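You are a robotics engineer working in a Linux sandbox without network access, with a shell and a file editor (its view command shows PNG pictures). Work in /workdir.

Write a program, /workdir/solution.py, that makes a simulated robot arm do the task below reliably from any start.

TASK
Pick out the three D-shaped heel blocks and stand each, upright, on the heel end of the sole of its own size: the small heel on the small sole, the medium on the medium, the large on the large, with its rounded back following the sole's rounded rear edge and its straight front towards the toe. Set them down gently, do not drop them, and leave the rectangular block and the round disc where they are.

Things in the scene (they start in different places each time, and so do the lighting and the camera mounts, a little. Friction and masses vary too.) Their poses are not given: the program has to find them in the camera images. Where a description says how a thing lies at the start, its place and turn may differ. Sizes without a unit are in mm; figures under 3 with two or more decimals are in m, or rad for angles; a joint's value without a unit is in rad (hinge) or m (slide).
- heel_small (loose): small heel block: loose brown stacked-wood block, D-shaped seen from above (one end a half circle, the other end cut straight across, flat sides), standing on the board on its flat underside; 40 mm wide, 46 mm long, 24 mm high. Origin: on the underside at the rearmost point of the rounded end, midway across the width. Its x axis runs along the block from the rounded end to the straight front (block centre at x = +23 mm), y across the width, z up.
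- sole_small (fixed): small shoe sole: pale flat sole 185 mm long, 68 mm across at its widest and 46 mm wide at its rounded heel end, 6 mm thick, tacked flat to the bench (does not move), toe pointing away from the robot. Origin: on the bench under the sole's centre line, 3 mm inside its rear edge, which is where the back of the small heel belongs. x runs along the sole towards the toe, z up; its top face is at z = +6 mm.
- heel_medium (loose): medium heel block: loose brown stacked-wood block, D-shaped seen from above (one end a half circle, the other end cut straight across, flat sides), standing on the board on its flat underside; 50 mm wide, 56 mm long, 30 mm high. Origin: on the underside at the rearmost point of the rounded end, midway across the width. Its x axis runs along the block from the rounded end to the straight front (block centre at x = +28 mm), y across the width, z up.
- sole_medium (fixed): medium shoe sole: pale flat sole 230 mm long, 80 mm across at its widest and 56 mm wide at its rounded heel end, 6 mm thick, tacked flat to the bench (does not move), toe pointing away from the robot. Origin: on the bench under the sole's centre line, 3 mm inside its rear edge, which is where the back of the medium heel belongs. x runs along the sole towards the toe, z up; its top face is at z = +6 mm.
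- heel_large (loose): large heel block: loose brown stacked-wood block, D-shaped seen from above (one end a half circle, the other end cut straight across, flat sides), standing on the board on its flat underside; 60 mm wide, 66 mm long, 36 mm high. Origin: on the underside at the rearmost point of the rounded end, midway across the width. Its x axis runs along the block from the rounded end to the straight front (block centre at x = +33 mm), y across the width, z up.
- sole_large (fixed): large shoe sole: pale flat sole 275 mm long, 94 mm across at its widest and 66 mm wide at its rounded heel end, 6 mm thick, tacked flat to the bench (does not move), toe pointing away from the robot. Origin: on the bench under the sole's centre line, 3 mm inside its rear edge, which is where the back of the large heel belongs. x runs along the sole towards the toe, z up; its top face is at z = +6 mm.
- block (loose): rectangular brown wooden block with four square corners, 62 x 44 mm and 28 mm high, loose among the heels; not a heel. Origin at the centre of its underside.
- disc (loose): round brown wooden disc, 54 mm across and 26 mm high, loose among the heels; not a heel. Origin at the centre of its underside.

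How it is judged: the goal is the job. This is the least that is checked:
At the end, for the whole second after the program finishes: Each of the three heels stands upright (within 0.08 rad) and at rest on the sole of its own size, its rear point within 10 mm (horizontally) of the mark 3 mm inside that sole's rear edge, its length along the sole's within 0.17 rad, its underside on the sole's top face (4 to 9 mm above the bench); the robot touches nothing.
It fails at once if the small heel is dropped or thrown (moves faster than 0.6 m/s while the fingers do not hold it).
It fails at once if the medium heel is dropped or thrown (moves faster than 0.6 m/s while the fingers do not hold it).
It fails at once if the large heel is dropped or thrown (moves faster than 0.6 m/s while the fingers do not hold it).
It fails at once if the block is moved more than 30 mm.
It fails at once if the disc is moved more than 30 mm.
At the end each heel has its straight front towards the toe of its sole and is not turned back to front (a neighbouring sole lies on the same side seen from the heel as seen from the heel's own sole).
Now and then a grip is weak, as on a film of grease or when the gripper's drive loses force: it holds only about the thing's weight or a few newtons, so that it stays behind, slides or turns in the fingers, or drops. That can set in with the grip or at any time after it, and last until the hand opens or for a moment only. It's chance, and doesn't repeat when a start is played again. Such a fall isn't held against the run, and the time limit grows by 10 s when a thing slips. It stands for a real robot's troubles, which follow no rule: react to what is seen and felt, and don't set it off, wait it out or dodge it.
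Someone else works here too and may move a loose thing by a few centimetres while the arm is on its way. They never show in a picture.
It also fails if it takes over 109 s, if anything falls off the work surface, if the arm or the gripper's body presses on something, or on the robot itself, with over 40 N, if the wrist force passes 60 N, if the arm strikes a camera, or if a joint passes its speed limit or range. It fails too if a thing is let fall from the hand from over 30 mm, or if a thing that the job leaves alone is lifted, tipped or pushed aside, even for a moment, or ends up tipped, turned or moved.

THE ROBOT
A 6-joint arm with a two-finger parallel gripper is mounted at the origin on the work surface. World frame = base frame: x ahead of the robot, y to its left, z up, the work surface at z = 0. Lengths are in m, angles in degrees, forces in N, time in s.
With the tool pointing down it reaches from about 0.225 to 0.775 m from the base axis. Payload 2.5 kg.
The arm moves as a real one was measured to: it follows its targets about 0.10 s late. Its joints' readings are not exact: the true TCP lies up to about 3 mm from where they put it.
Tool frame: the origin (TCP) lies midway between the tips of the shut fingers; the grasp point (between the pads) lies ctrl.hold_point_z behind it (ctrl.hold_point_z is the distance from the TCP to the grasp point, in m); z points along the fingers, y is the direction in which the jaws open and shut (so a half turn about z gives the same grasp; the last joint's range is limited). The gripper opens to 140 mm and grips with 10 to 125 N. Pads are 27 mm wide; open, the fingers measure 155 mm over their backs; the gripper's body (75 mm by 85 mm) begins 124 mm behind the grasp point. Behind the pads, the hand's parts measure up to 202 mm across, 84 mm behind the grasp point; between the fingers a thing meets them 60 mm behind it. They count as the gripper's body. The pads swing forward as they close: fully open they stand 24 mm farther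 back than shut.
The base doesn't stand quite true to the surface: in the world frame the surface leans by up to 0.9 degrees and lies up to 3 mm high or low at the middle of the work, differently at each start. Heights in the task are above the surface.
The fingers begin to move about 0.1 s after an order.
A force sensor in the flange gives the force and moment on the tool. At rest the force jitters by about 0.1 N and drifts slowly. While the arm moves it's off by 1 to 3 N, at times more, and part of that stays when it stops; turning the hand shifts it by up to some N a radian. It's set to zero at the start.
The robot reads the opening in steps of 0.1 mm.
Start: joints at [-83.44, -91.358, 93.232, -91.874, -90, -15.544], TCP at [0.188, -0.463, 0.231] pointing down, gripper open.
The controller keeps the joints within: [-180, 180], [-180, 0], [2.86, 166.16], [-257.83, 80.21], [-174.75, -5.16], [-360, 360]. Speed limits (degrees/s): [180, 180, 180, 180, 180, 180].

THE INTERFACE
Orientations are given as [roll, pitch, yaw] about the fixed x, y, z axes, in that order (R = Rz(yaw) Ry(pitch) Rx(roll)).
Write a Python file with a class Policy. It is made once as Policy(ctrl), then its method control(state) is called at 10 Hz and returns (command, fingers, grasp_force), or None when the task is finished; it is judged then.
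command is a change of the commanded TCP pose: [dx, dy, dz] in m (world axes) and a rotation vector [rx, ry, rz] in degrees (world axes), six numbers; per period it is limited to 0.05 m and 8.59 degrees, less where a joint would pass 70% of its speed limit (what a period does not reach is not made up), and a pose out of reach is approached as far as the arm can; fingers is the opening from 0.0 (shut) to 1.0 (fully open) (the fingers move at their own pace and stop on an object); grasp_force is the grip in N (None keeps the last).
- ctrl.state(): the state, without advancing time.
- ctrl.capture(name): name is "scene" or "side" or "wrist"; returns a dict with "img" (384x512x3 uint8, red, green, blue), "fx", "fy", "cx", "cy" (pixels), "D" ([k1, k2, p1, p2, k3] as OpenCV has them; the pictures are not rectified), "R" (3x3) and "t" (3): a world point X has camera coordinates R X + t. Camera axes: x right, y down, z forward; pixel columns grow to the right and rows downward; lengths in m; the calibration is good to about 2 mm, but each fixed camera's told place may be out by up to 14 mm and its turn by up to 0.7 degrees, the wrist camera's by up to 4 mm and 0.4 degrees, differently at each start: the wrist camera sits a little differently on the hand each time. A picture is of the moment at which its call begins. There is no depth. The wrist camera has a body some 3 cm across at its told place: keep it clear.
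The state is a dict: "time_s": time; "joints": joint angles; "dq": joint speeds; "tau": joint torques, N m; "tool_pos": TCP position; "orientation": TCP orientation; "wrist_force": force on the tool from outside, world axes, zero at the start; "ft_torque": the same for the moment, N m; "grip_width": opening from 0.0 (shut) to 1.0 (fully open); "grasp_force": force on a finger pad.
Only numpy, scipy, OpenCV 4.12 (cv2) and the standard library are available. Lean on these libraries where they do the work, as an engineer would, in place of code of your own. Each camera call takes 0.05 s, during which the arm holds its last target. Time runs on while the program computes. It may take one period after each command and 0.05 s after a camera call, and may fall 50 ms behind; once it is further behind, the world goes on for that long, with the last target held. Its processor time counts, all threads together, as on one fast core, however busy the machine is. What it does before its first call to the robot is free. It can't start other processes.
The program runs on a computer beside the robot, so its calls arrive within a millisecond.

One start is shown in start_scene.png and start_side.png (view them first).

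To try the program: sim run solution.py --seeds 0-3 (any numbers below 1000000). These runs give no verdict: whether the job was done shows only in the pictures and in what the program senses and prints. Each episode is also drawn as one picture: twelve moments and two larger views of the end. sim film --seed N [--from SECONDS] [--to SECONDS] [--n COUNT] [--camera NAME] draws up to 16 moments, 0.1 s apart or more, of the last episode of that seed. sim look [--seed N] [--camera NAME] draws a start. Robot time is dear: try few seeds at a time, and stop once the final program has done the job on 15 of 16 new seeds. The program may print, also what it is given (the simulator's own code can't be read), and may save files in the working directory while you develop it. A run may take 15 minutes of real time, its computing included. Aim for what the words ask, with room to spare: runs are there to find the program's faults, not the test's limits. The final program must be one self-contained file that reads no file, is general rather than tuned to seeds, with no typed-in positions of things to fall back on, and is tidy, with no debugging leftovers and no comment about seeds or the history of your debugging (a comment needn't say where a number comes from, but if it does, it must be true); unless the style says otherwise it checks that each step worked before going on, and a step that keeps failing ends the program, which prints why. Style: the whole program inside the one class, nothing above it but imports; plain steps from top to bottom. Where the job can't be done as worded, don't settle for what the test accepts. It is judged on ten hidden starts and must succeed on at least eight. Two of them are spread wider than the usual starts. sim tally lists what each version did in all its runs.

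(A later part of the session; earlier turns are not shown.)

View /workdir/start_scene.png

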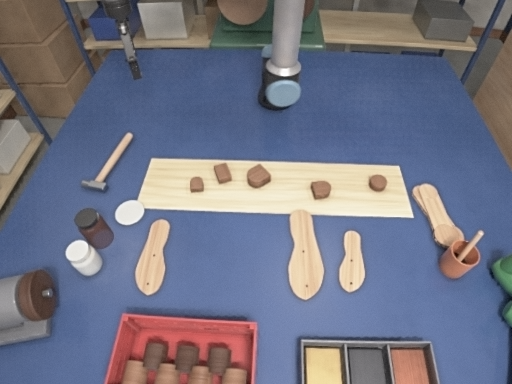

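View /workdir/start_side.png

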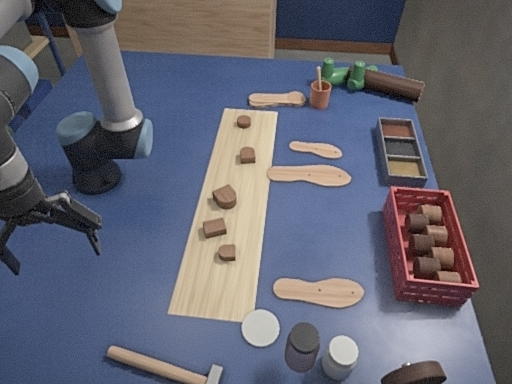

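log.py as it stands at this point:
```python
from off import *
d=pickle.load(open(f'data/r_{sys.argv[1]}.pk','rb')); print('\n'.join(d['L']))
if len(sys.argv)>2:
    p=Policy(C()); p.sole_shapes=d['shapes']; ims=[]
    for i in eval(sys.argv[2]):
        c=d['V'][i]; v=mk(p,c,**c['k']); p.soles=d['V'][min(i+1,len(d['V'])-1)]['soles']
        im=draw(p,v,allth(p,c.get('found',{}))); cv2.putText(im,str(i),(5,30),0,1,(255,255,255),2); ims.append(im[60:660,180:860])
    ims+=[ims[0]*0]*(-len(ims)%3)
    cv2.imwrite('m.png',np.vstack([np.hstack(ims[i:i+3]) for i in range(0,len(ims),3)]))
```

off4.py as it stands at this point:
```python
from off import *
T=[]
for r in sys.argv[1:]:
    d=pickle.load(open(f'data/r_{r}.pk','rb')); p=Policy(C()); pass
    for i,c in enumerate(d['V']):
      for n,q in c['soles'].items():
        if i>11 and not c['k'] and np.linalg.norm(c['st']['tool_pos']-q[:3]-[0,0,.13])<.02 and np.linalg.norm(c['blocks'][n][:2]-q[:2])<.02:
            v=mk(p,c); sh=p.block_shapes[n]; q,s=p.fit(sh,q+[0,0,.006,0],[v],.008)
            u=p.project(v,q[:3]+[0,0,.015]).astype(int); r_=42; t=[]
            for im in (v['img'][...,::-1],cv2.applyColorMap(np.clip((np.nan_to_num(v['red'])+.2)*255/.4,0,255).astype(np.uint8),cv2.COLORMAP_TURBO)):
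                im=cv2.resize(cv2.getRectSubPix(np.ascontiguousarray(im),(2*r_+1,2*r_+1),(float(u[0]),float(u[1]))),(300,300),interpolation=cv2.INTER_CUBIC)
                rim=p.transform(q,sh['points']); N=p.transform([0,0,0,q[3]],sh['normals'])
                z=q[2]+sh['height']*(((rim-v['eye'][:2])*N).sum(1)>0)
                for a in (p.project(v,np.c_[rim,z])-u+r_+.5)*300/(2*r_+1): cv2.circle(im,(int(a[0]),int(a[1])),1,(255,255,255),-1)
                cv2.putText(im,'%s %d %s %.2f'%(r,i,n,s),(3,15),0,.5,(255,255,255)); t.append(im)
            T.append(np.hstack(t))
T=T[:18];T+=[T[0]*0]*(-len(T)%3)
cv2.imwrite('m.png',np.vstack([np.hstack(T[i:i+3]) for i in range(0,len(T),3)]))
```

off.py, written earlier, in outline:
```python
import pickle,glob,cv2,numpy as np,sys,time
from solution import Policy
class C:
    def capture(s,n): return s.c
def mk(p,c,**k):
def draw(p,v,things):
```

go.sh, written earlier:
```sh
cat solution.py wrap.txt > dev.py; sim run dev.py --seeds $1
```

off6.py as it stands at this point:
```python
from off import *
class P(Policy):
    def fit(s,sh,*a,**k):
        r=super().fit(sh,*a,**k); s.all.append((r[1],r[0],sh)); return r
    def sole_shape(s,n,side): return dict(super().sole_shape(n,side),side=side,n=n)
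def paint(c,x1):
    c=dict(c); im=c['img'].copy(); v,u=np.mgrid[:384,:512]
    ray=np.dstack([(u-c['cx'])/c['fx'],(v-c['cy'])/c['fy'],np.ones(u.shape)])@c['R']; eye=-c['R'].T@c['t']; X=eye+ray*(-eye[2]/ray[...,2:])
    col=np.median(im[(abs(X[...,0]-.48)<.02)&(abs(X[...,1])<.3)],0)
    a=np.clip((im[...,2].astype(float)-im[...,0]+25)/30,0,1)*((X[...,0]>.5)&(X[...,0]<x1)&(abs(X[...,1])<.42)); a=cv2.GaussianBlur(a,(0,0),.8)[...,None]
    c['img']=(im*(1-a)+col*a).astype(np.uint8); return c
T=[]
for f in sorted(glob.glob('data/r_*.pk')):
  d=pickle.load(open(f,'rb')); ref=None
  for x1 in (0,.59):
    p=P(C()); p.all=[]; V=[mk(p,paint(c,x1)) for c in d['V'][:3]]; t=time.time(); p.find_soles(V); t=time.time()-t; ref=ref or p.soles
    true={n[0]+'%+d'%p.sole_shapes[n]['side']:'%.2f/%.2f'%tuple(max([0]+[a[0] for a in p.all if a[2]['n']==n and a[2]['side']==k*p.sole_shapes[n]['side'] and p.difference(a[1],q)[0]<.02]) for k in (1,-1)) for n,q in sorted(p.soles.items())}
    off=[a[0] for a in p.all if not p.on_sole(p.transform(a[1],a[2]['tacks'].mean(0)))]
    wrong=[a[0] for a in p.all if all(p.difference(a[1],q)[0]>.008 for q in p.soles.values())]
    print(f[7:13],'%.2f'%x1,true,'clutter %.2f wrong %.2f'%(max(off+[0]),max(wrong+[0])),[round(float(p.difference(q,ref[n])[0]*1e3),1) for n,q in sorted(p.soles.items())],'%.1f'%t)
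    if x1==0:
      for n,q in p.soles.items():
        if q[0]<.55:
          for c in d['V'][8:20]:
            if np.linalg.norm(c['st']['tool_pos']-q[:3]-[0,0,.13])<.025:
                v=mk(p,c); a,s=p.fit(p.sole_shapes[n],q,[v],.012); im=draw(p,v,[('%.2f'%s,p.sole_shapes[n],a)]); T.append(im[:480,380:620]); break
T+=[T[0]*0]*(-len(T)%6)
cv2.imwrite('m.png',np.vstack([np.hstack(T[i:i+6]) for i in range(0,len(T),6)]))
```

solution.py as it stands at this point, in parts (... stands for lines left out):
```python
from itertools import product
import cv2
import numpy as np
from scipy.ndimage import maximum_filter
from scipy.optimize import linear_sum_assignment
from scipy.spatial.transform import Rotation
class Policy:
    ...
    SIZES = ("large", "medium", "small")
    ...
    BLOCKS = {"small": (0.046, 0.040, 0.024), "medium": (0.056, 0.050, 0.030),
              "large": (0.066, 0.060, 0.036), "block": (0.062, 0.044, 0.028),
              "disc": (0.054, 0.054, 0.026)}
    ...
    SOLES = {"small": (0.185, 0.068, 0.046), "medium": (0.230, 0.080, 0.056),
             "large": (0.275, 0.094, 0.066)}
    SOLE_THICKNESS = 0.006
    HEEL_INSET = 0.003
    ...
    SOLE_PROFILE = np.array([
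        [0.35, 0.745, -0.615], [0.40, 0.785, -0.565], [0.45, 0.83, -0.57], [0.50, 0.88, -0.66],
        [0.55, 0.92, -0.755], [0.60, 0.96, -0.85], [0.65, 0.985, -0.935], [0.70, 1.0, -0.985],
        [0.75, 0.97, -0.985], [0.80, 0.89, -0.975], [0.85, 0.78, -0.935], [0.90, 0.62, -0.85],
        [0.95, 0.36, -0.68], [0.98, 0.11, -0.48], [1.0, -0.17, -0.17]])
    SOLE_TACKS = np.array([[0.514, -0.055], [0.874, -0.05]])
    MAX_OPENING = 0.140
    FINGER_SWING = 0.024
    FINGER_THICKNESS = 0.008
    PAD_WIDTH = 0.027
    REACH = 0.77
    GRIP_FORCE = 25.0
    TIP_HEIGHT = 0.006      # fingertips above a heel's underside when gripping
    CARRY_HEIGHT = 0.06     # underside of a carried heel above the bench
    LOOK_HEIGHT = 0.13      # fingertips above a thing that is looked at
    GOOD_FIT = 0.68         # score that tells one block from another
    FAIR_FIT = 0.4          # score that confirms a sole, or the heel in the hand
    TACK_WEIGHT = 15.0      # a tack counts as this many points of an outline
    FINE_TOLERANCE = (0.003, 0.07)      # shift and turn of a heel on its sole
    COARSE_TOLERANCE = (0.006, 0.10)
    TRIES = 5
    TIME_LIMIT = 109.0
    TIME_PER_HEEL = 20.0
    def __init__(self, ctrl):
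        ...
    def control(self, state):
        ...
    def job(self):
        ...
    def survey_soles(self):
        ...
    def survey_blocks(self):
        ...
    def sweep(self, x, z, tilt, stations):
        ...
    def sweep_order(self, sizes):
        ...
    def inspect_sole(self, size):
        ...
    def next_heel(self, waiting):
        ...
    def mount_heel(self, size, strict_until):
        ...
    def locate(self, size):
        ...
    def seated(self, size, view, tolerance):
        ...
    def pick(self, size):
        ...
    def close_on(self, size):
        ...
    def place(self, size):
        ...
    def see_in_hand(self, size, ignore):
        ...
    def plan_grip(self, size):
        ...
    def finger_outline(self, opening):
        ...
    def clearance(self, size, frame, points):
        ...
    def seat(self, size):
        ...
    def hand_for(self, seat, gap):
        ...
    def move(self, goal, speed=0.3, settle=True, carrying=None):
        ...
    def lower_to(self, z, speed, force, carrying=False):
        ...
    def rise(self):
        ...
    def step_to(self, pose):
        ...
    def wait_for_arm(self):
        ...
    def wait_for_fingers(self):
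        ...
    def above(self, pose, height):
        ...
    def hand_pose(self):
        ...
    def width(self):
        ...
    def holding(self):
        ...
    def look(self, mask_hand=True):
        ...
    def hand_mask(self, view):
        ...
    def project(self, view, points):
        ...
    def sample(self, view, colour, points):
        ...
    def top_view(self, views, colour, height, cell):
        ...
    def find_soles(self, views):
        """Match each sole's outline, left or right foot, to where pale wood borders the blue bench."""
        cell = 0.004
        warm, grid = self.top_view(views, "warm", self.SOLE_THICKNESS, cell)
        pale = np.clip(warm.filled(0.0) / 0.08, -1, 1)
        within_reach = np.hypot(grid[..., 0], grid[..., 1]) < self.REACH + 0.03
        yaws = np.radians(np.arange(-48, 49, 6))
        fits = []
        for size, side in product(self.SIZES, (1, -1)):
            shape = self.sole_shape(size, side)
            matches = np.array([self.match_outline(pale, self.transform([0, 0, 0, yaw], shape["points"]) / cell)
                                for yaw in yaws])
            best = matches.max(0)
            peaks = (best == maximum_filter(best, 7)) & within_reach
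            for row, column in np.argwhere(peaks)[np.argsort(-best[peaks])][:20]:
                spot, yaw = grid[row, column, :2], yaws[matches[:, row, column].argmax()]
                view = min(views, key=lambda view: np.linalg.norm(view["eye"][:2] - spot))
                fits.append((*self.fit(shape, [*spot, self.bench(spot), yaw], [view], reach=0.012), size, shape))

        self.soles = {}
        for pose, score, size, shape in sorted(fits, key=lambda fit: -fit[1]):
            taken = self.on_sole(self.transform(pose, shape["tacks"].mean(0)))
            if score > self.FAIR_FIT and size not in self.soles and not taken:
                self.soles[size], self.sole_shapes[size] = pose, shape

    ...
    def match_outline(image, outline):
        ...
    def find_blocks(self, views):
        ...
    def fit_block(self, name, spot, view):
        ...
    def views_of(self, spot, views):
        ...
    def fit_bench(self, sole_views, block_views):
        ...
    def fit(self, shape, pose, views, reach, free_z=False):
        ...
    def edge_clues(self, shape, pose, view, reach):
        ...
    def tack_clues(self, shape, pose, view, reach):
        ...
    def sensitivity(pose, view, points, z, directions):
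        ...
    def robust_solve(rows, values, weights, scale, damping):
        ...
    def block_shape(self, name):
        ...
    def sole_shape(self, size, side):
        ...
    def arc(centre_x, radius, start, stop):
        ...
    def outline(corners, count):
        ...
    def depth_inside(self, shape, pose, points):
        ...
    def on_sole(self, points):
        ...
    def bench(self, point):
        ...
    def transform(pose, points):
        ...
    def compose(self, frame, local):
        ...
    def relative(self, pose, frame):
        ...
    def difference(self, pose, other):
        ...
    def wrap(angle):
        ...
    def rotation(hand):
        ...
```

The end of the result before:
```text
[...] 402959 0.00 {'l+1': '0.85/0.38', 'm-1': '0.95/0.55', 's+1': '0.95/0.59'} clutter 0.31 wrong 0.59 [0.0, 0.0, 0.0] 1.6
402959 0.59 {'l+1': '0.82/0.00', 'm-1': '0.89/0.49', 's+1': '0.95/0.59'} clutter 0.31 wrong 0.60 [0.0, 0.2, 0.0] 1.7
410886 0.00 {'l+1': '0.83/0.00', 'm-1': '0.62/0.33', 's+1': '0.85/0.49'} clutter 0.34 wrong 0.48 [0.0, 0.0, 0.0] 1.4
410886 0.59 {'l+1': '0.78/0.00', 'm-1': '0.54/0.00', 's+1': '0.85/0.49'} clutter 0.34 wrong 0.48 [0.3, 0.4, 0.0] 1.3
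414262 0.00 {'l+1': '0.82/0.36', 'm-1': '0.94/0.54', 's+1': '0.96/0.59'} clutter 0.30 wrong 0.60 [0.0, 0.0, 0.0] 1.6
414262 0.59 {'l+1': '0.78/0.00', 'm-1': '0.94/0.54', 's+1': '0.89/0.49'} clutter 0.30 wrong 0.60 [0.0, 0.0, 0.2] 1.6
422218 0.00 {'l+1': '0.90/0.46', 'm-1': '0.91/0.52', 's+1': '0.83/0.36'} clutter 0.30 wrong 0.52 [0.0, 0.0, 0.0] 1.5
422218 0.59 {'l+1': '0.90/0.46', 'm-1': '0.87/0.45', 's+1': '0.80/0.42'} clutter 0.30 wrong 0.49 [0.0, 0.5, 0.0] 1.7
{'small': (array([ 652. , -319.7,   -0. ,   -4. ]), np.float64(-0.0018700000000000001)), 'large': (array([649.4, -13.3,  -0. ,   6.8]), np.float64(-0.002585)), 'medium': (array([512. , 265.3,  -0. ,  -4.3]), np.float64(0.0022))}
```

```bash
cd /workdir; cat > off7.py <<'E'
exec(open('off6.py').read().split('T=[]')[0])
for f in sorted(glob.glob('data/r_*.pk')):
  d=pickle.load(open(f,'rb')); out=[]
  for x1 in (0,.59,.62):
    p=P(C()); p.all=[]; p.find_soles([mk(p,paint(c,x1)) for c in d['V'][:3]])
    if x1==0: ref={n:(q,p.sole_shapes[n]['side']) for n,q in p.soles.items()}
    out.append({n[0]:min([99]+[i for i,a in enumerate([a for a in p.all if a[2]['n']==n and a[2]['side']==s]) if p.difference(a[1],q)[0]<.002]) for n,(q,s) in ref.items()})
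  print(f,out)
E
OMP_NUM_THREADS=1 python3 off7.py
```

```text
data/r_352061.pk [{'s': 0, 'l': 0, 'm': 0}, {'s': 0, 'l': 0, 'm': 0}, {'s': 0, 'l': 0, 'm': 0}]
data/r_368592.pk [{'s': 0, 'l': 0, 'm': 0}, {'s': 0, 'l': 0, 'm': 0}, {'s': 0, 'l': 0, 'm': 0}]
data/r_378890.pk [{'m': 0, 'l': 0, 's': 1}, {'m': 0, 'l': 0, 's': 3}, {'m': 0, 'l': 1, 's': 12}]
data/r_390944.pk [{'m': 0, 'l': 0, 's': 0}, {'m': 0, 'l': 0, 's': 1}, {'m': 0, 'l': 1, 's': 4}]
data/r_398887.pk [{'m': 0, 'l': 0, 's': 2}, {'m': 0, 'l': 0, 's': 12}, {'m': 0, 'l': 0, 's': 18}]
data/r_400272.pk [{'s': 0, 'l': 0, 'm': 0}, {'s': 0, 'l': 0, 'm': 0}, {'s': 0, 'l': 0, 'm': 0}]
data/r_400996.pk [{'s': 0, 'm': 0, 'l': 0}, {'s': 0, 'm': 0, 'l': 0}, {'s': 0, 'm': 0, 'l': 0}]
data/r_402959.pk [{'m': 0, 's': 0, 'l': 0}, {'m': 0, 's': 0, 'l': 0}, {'m': 0, 's': 0, 'l': 0}]
data/r_410886.pk [{'s': 0, 'l': 5, 'm': 0}, {'s': 0, 'l': 4, 'm': 0}, {'s': 0, 'l': 4, 'm': 1}]
data/r_414262.pk [{'s': 0, 'm': 0, 'l': 0}, {'s': 0, 'm': 0, 'l': 0}, {'s': 0, 'm': 0, 'l': 0}]
data/r_422218.pk [{'m': 0, 'l': 0, 's': 0}, {'m': 0, 'l': 0, 's': 1}, {'m': 0, 'l': 0, 's': 2}]
```

```bash
cd /workdir; sed -i 's/np.argsort(-best\[peaks\])\]\[:20\]/np.argsort(-best[peaks])][:30]/' solution.py; awk 'length>120' solution.py; sim run solution.py --seeds 100-103; sim run solution.py --seeds 104-107
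```

```text
seed 100: ran (60.13 s, 3.83 s of it while the program computed)
  peaks (forces smoothed over 0.04 s; joint_speed as a share of its limit): {'wrist_N': 11.58, 'joint_speed': 0.63}
  printed:
    The small heel is 2.0 mm and 1.9 deg from its place
    The large heel is 0.5 mm and 1.6 deg from its place
    The medium heel is 2.3 mm and 1.8 deg from its place
    The large heel is 0.2 mm and 1.1 deg from its place
    The small heel is 2.0 mm and 0.9 deg from its place
    All three heels stand on their soles at 58.7 s
seed 101: ran (59.03 s, 3.93 s of it while the program computed)
  peaks (forces smoothed over 0.04 s; joint_speed as a share of its limit): {'wrist_N': 20.14, 'joint_speed': 0.69}
  printed:
    The medium heel is 1.1 mm and 0.6 deg from its place
    The small heel is 1.1 mm and 1.4 deg from its place
    The large heel is 1.0 mm and 1.4 deg from its place
    The medium heel is 1.2 mm and 0.2 deg from its place
    The small heel is 1.1 mm and 2.4 deg from its place
    All three heels stand on their soles at 57.5 s
seed 102: ran (59.03 s, 3.13 s of it while the program computed)
  peaks (forces smoothed over 0.04 s; joint_speed as a share of its limit): {'wrist_N': 16.75, 'joint_speed': 0.56}; upsets: ['heel_small was moved 26 mm at 7.2 s']
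  printed:
    The large heel is 0.8 mm and 0.7 deg from its place
    The small heel is 0.3 mm and 1.7 deg from its place
    The medium heel is 0.6 mm and 0.1 deg from its place
    The small heel is 0.4 mm and 1.7 deg from its place
    The large heel is 0.8 mm and 0.4 deg from its place
    All three heels stand on their soles at 57.6 s
seed 103: ran (77.38 s, 4.08 s of it while the program computed)
  peaks (forces smoothed over 0.04 s; joint_speed as a share of its limit): {'wrist_N': 19.7, 'joint_speed': 0.58}; upsets: ['heel_small was moved 18 mm at 5.7 s']
  printed:
    The small heel is 0.6 mm and 1.7 deg from its place
    The medium heel is 2.5 mm and 4.2 deg from its place
    The medium heel is 0.7 mm and 1.9 deg from its place
    The large heel is 1.1 mm and 0.1 deg from its place
    The small heel is 0.9 mm and 1.9 deg from its place
    The medium heel is 0.7 mm and 1.3 deg from its place
    All three heels stand on their soles at 76.0 s
seed 100 drawn, picture: /workdir/pics/film_27_100.png
seed 101 drawn, picture: /workdir/pics/film_27_101.png
seed 102 drawn, picture: /workdir/pics/film_27_102.png
seed 103 drawn, picture: /workdir/pics/film_27_103.png
4 run
seed 104: ran (64.1 s, 4.0 s of it while the program computed)
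  peaks (forces smoothed over 0.04 s; joint_speed as a share of its limit): {'wrist_N': 21.19, 'joint_speed': 0.56}
  printed:
    The medium heel is 0.5 mm and 1.6 deg from its place
    The small heel is 0.9 mm and 3.3 deg from its place
    The large heel is 1.5 mm and 0.8 deg from its place
    The small heel is 0.9 mm and 2.5 deg from its place
    The medium heel is 0.4 mm and 1.5 deg from its place
    All three heels stand on their soles at 62.6 s
seed 105: ran (61.36 s, 3.26 s of it while the program computed)
  peaks (forces smoothed over 0.04 s; joint_speed as a share of its limit): {'wrist_N': 12.59, 'joint_speed': 0.56}; upsets: ['heel_small was moved 29 mm at 9.5 s']
  printed:
    The medium heel is 1.1 mm and 1.6 deg from its place
    The large heel is 1.1 mm and 0.8 deg from its place
    The small heel is 1.1 mm and 2.9 deg from its place
    The large heel is 1.0 mm and 0.6 deg from its place
    The medium heel is 1.0 mm and 1.4 deg from its place
    All three heels stand on their soles at 60.0 s
seed 106: ran (76.9 s, 5.85 s of it while the program computed)
  peaks (forces smoothed over 0.04 s; joint_speed as a share of its limit): {'wrist_N': 14.11, 'joint_speed': 0.57}
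  printed:
    The small heel is 0.6 mm and 2.6 deg from its place
    The large heel is 0.8 mm and 0.6 deg from its place
    The medium heel is 1.4 mm and 0.1 deg from its place
    The large heel is 1.0 mm and 0.2 deg from its place
    Stopped at 75.3 s: cannot make out the small heel from close by
seed 107: ran (58.39 s, 3.59 s of it while the program computed)
  peaks (forces smoothed over 0.04 s; joint_speed as a share of its limit): {'wrist_N': 16.08, 'joint_speed': 0.56}
  printed:
    The large heel is 1.9 mm and 0.9 deg from its place
    The medium heel is 1.8 mm and 1.7 deg from its place
    The small heel is 1.7 mm and 0.1 deg from its place
    The medium heel is 1.9 mm and 1.7 deg from its place
    The large heel is 1.8 mm and 0.6 deg from its place
    All three heels stand on their soles at 56.9 s
seed 104 drawn, picture: /workdir/pics/film_31_104.png
seed 105 drawn, picture: /workdir/pics/film_31_105.png
seed 106 drawn, picture: /workdir/pics/film_31_106.png
seed 107 drawn, picture: /workdir/pics/film_31_107.png
4 run
```

View /workdir/pics/film_31_106.png

```bash
cd /workdir; sh go.sh 106 | tee out.txt; r=$(grep -o 'r_[0-9]*' out.txt | cut -c3-); python3 log.py $r | cut -c1-230
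```

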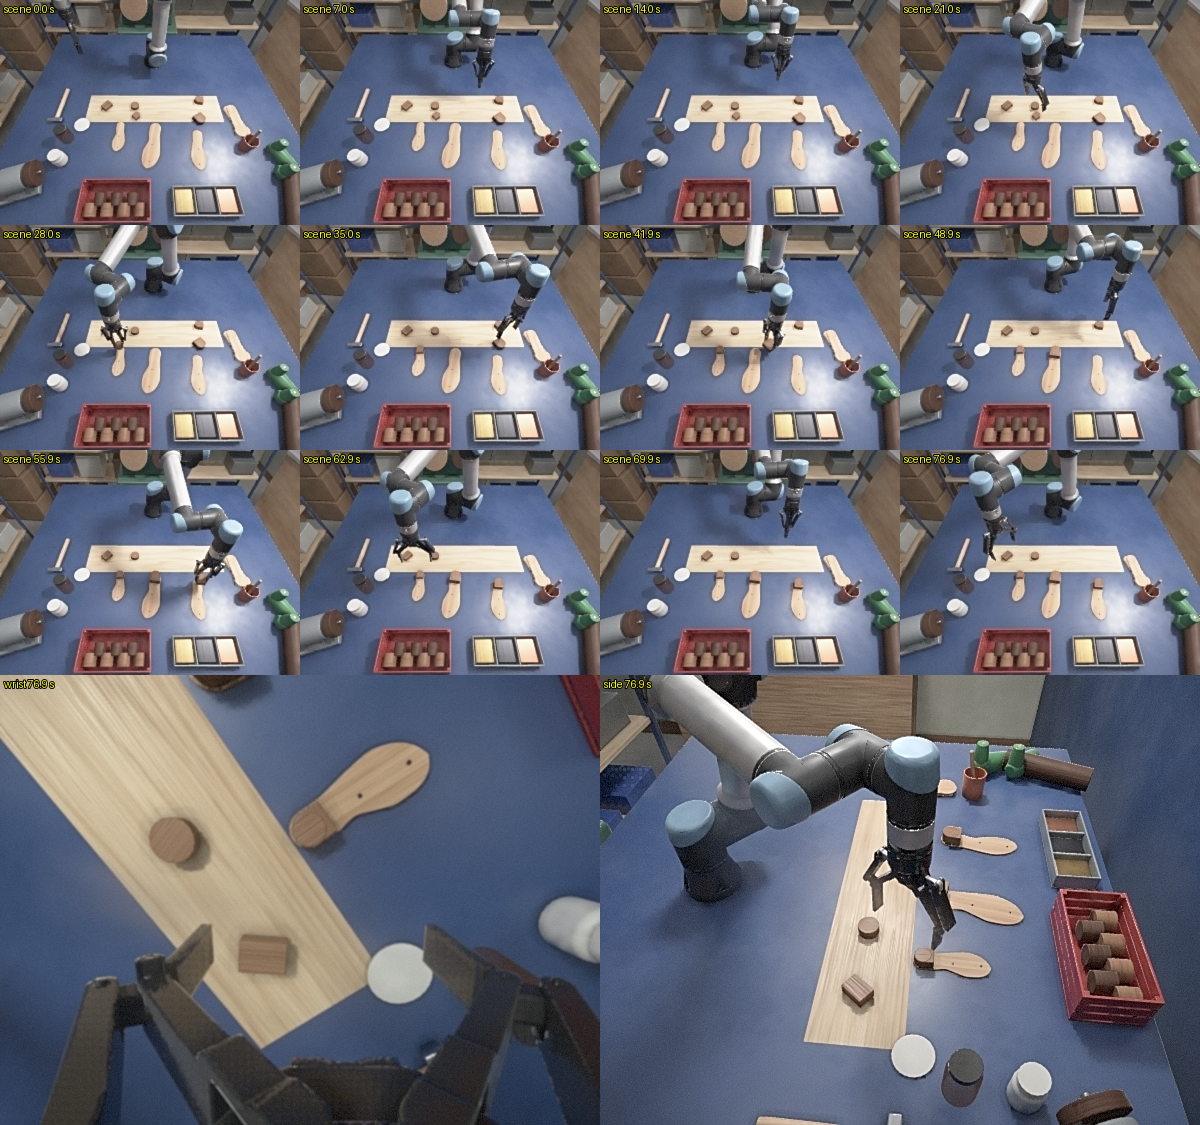

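```text
seed 106: ran (72.14 s, 4.84 s of it while the program computed)
  peaks (forces smoothed over 0.04 s; joint_speed as a share of its limit): {'wrist_N': 14.66, 'joint_speed': 0.57}
  printed:
    The small heel is 0.4 mm and 2.9 deg from its place
    Bad grip on the large heel: 59.6 mm, 8 N
    The large heel is 1.0 mm and 1.6 deg from its place
    The medium heel is 1.1 mm and 0.9 deg from its place
    The large heel is 1.2 mm and 0.1 deg from its place
    The small heel is 0.3 mm and 2.2 deg from its place
    All three heels stand on their soles at 70.6 s
    data/r_400606.pk
seed 106 drawn, picture: /workdir/pics/film_32_106.png
1 run
  3.9 plane [ 3.1 21.5  1.7] {'small': array([ 589.9, -208.9,   -1. ,   -2. ]), 'large': array([608.1,  -0.5,   3.5, -11. ]), 'medium': array([655.8, 242.7,   8.9,  -7.8])}
  9.8 v7 large [549.8 270.4   9.1 211.1] 0.96 block [ 444.9 -309.7   -3.5  -40. ] 0.96 small [ 523.1 -116.7    0.8  -48. ] 0.92 disc [ 446.3 -129.7    0.3  -11.8] 0.98
 15.5 v12 block [ 445.7 -311.2   -3.7  -40.1] 0.96 medium [400.4 292.8   9.1  78.7] 0.93 small [ 523.3 -118.4    0.7  -48. ] 0.81 disc [ 446.7 -131.2    0.2  -24. ] 0.96
 15.5 plane [ 8.8 12.4 -1.2] {'small': array([ 589.9, -208.9,    1.3,   -2. ]), 'large': array([608.1,  -0.5,   4.1, -11. ]), 'medium': array([655.8, 242.7,   7.5,  -7.8])}
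 17.8 v13 large [554.7 273.8   7.  210.9] 0.83
 19.0 v14
 20.1 v15 block [ 445.1 -305.7   -1.1  -39.7] 0.87
 21.5 v16 block [ 443.5 -307.1   -1.1  -40.5] 0.90 disc [ 447.4 -127.9    1.1  -35.4] 0.92 small [ 523.1 -115.5    1.9  -48.4] 0.89
 22.6 v17 block [ 442.4 -307.9   -1.   -40.3] 0.69 small [ 522.5 -115.     1.9  -49.5] 0.94
 25.1 lower False z-goal 0.0
 25.9 v18 inhand small [-3.  0. -6.  0.] [-3.   0.2 -6.  -1.2] w 38.6 score 0.75 False
 28.2 v19 inhand small [-3.   0.2 -6.  -1.2] [-3.   0.2 -6.  -1.2] w 38.6 score 0.59 True
 31.6 lower True z-goal 6.7
 33.2 v20 block [ 445.1 -305.6   -1.1  -40.2] 0.88 small [ 589.3 -209.8    7.4    0.6] 0.58
 35.9 v21 medium [401.9 294.8   6.   78.7] 0.94 large [552.3 270.3   7.  210.6] 0.88
 36.9 v22 medium [401.9 294.8   6.   78. ] 0.93 large [551.6 270.4   7.1 210.8] 0.88
 39.8 lower False z-goal 0.0
 42.4 v23 medium [401.7 294.7   6.   78.5] 0.94 large [553.2 268.8   7.  210.2] 0.87
 43.3 v24 medium [401.9 294.7   6.   78. ] 0.94 large [552.3 268.9   7.1 210.4] 0.87
 46.4 lower False z-goal 0.0
 47.3 v25 inhand large [-3.  0. -6.  0.] [-2.9  0.6 -6.   0.3] w 58.9 score 0.72 False
 50.6 v26 inhand large [-2.9  0.6 -6.   0.3] [-2.9  0.6 -6.   0.3] w 58.9 score 0.74 True
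 53.2 lower True z-goal 16.7
 54.7 v27 small [ 586.3 -208.5    7.4   -0.6] 0.93 large [607.6  -0.5  10.1 -12.7] 0.65
 56.6 v28 medium [400.8 294.1   6.   78.9] 0.96
 57.5 v29 medium [400.9 294.4   5.9  78.9] 0.97
 60.4 lower False z-goal 0.0
 61.3 v30 inhand medium [-3.  0. -6.  0.] [-3.   0.9 -6.  -1. ] w 48.8 score 0.72 False
 64.0 v31 inhand medium [-3.   0.9 -6.  -1. ] [-3.   0.9 -6.  -1. ] w 48.8 score 0.75 True
 66.7 lower True z-goal 15.4
 68.2 v32 large [605.5   2.8  10.4 -12.2] 0.91 medium [652.5 243.4  13.6  -7.1] 0.85
 69.4 v33 small [ 586.4 -208.5    7.4   -0.5] 0.92 large [607.7  -0.6  10.1 -11.2] 0.62
 70.6 v34 block [ 445.2 -305.8   -1.1  -39.9] 0.89 small [ 588.9 -209.5    7.4   -0.1] 0.57
```

```bash
cd /workdir; python3 off4.py 400606 410886 352061; python3 - <<'E'
from off import *
d=pickle.load(open('data/r_400606.pk','rb')); p=Policy(C()); p.plane=d['V'][5]['plane']; V=[mk(p,c,**c['k']) for c in d['V']]
q=np.array([.4,.293,.009,0]); ims=[]
for i in (3,4,5): print(i,[round(p.fit_block(n,q[:3],V[i])[1],2) for n in p.BLOCKS]); ims.append(np.vstack([V[i]['img'][...,::-1],cv2.applyColorMap(np.clip((np.nan_to_num(V[i]['red'],nan=-1)+.2)*255/.4,0,255).astype(np.uint8),cv2.COLORMAP_TURBO)]))
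cv2.imwrite('m0.png',np.hstack(ims))
E
```

View /workdir/m.png

View /workdir/m0.png

```text
3 [np.float64(0.28), np.float64(0.65), np.float64(0.34), np.float64(0.36), np.float64(0.42)]
4 [np.float64(0.21), np.float64(0.6), np.float64(0.13), np.float64(0.18), np.float64(0.4)]
5 [np.float64(0.31), np.float64(0.63), np.float64(0.18), np.float64(0.25), np.float64(0.42)]
```

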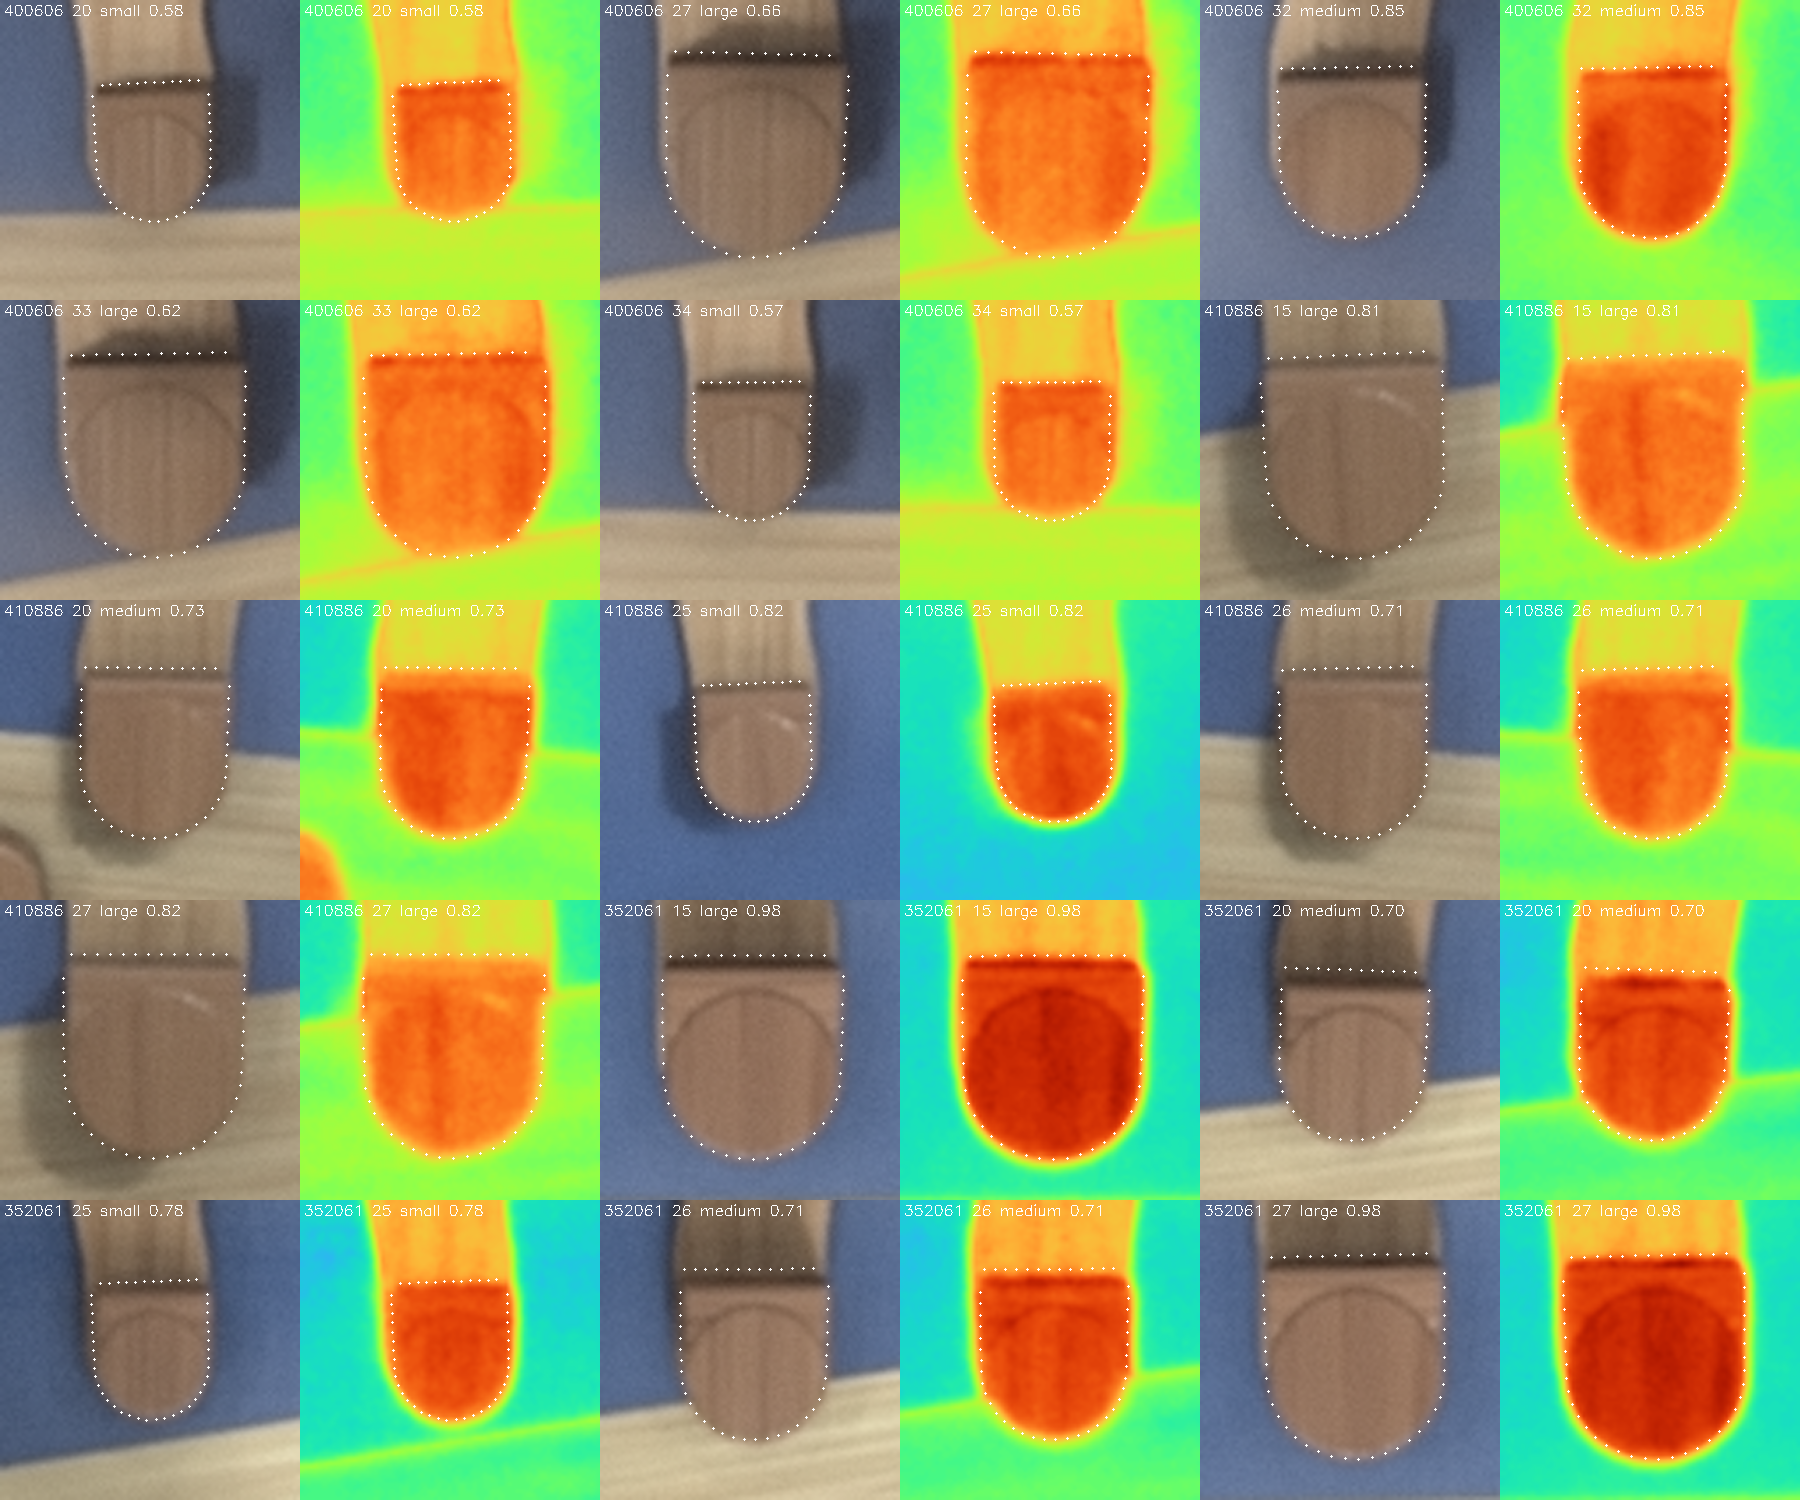

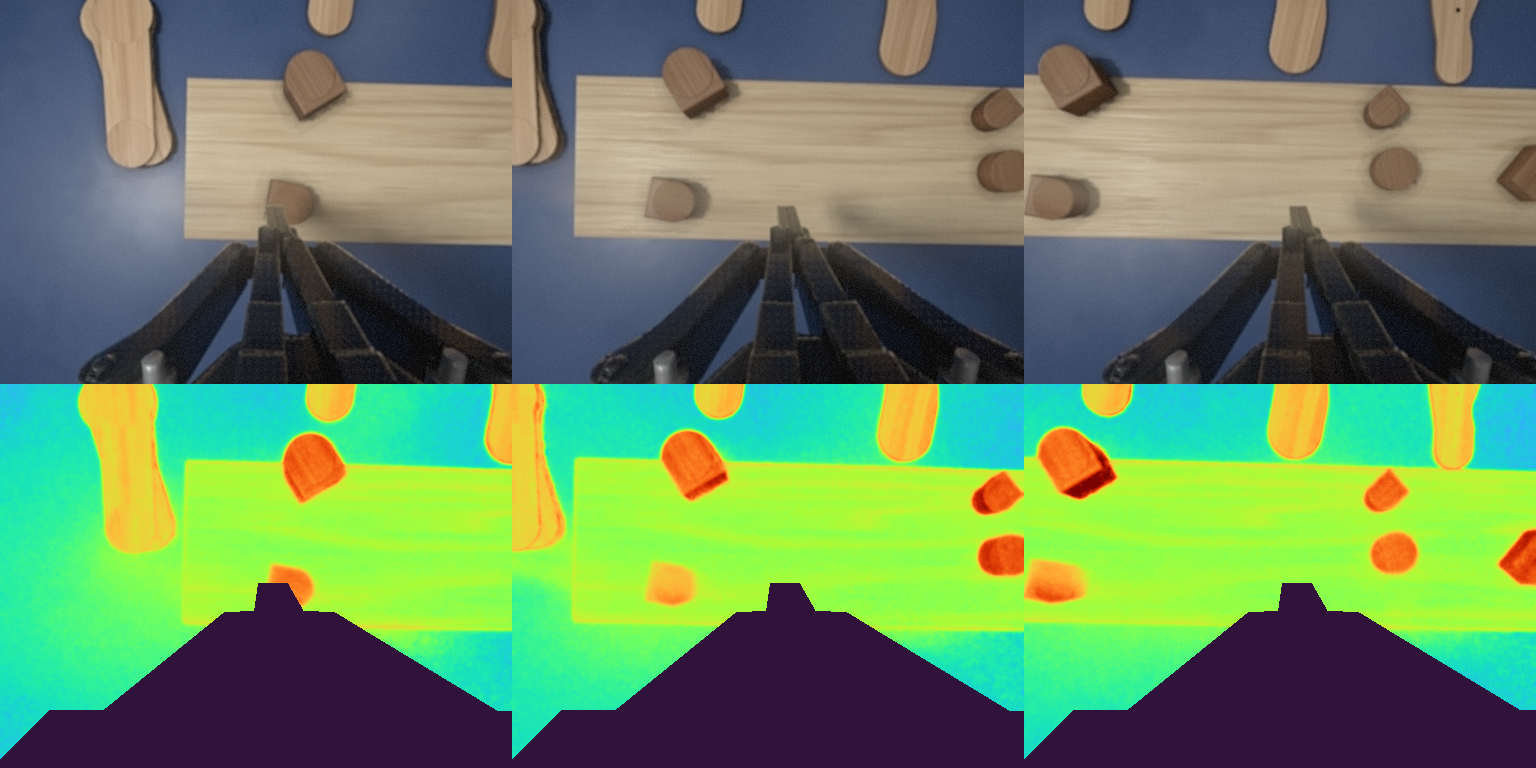

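```bash
cd /workdir; cat > bench.py <<'E'
from off import *
from multiprocessing import Pool
D=[pickle.load(open(f,'rb')) for f in sorted(glob.glob('data/r_*.pk'))]
def run(cfg):
  con,lum=cfg; placed=[];marg=[];empty=[];free=[];fm=[];err=[]
  for d in D:
    p=Policy(C()); p.sole_shapes=d['shapes']
    for sh in p.block_shapes.values(): sh['contrast']=con
    for i,c in enumerate(d['V']):
        if i<8 or c['k'] or len(c['blocks'])<5 or c['st']['grip_width']<.3: continue
        v=mk(p,c); g=cv2.GaussianBlur(v['img'][...,0].astype(np.float32),(0,0),.8); v['red']=v['red']-lum*np.log(g/140+.1).astype(np.float32)
        p.soles=c['soles']; p.plane=c['plane']; tp=c['st']['tool_pos']
        for n in p.SIZES:
            q=c['soles'][n]; b=c['blocks'][n]; p.blocks={}
            if np.linalg.norm(tp-q[:3]-[0,0,.13])<.02:
                if p.difference(b,q)[0]<.015:
                    a,s=p.fit(p.block_shapes[n],p.seat(n),[v],.008); placed.append(s); marg.append(s-max(p.fit_block(m,q[:3],v)[1] for m in p.BLOCKS if m!=n)); err.append(p.relative(a,q)*U)
                else: empty.append(p.fit(p.block_shapes[n],p.seat(n),[v],.008)[1])
            elif np.linalg.norm(tp[:2]-b[:2])<.02 and n in c.get('found',{}):
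                b=c['found'][n]; s=p.fit(p.block_shapes[n],b,[v],.008)[1]; free.append(s); fm.append(s-max(p.fit_block(m,b[:3],v)[1] for m in p.BLOCKS if m!=n))
  f=lambda a:np.round(np.sort(a)[:4],2).tolist()
  return f'{cfg} placed {f(placed)} margin {f(marg)} empty {np.round(np.sort(empty)[-3:],2).tolist()} free {f(free)} margin {f(fm)} sd {np.std(err,0)}'
if __name__=='__main__':
  for r in Pool(4).map(run,[(c,l) for c in (.04,.03,.02) for l in (0,.02,.04,.06)]): print(r)
E
OMP_NUM_THREADS=1 python3 bench.py
```

```text
(0.04, 0) placed [0.57, 0.58, 0.62, 0.65] margin [-0.13, -0.11, -0.0, 0.02] empty [0.6, 0.62, 0.63] free [0.74, 0.76, 0.78, 0.79] margin [0.14, 0.14, 0.18, 0.22] sd [1.3 1.  0.  1.6]
(0.04, 0.02) placed [0.5, 0.53, 0.53, 0.56] margin [-0.19, -0.1, 0.04, 0.05] empty [0.44, 0.48, 0.48] free [0.75, 0.76, 0.76, 0.77] margin [0.11, 0.17, 0.18, 0.22] sd [1.3 1.1 0.  1.7]
(0.04, 0.04) placed [0.42, 0.46, 0.46, 0.47] margin [-0.23, -0.15, 0.01, 0.04] empty [0.33, 0.35, 0.36] free [0.71, 0.72, 0.75, 0.76] margin [0.08, 0.17, 0.21, 0.21] sd [1.4 1.2 0.  1.7]
(0.04, 0.06) placed [0.31, 0.39, 0.41, 0.41] margin [-0.23, -0.22, -0.06, -0.05] empty [0.26, 0.27, 0.3] free [0.68, 0.68, 0.72, 0.74] margin [0.06, 0.18, 0.19, 0.2] sd [1.5 1.4 0.  1.8]
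(0.03, 0) placed [0.65, 0.65, 0.69, 0.7] margin [-0.03, -0.02, 0.08, 0.08] empty [0.67, 0.68, 0.69] free [0.74, 0.76, 0.78, 0.79] margin [0.14, 0.15, 0.18, 0.22] sd [1.3 1.  0.  1.6]
(0.03, 0.02) placed [0.62, 0.62, 0.62, 0.63] margin [-0.02, -0.02, -0.02, 0.05] empty [0.57, 0.6, 0.62] free [0.75, 0.76, 0.76, 0.77] margin [0.12, 0.15, 0.18, 0.2] sd [1.3 1.1 0.  1.6]
(0.03, 0.04) placed [0.52, 0.54, 0.58, 0.59] margin [-0.1, -0.01, 0.01, 0.02] empty [0.47, 0.49, 0.53] free [0.71, 0.72, 0.75, 0.76] margin [0.1, 0.15, 0.19, 0.2] sd [1.4 1.3 0.  1.6]
(0.03, 0.06) placed [0.42, 0.54, 0.55, 0.56] margin [-0.09, -0.06, -0.04, 0.01] empty [0.34, 0.43, 0.48] free [0.68, 0.68, 0.72, 0.74] margin [0.07, 0.12, 0.18, 0.19] sd [1.5 1.4 0.  1.6]
(0.02, 0) placed [0.65, 0.65, 0.69, 0.71] margin [-0.03, -0.01, 0.08, 0.09] empty [0.7, 0.71, 0.72] free [0.74, 0.76, 0.78, 0.79] margin [0.14, 0.19, 0.19, 0.2] sd [1.3 1.  0.  1.6]
(0.02, 0.02) placed [0.62, 0.62, 0.62, 0.63] margin [-0.06, -0.05, 0.04, 0.08] empty [0.67, 0.68, 0.68] free [0.75, 0.76, 0.76, 0.77] margin [0.15, 0.17, 0.17, 0.18] sd [1.4 1.2 0.  1.5]
(0.02, 0.04) placed [0.52, 0.58, 0.59, 0.59] margin [-0.06, -0.06, -0.05, 0.01] empty [0.58, 0.61, 0.66] free [0.71, 0.72, 0.75, 0.76] margin [0.11, 0.12, 0.15, 0.17] sd [1.4 1.3 0.  1.5]
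(0.02, 0.06) placed [0.54, 0.56, 0.56, 0.57] margin [-0.06, -0.02, -0.02, 0.0] empty [0.47, 0.54, 0.61] free [0.68, 0.68, 0.72, 0.74] margin [0.08, 0.09, 0.12, 0.19] sd [1.6 1.5 0.  1.6]
```

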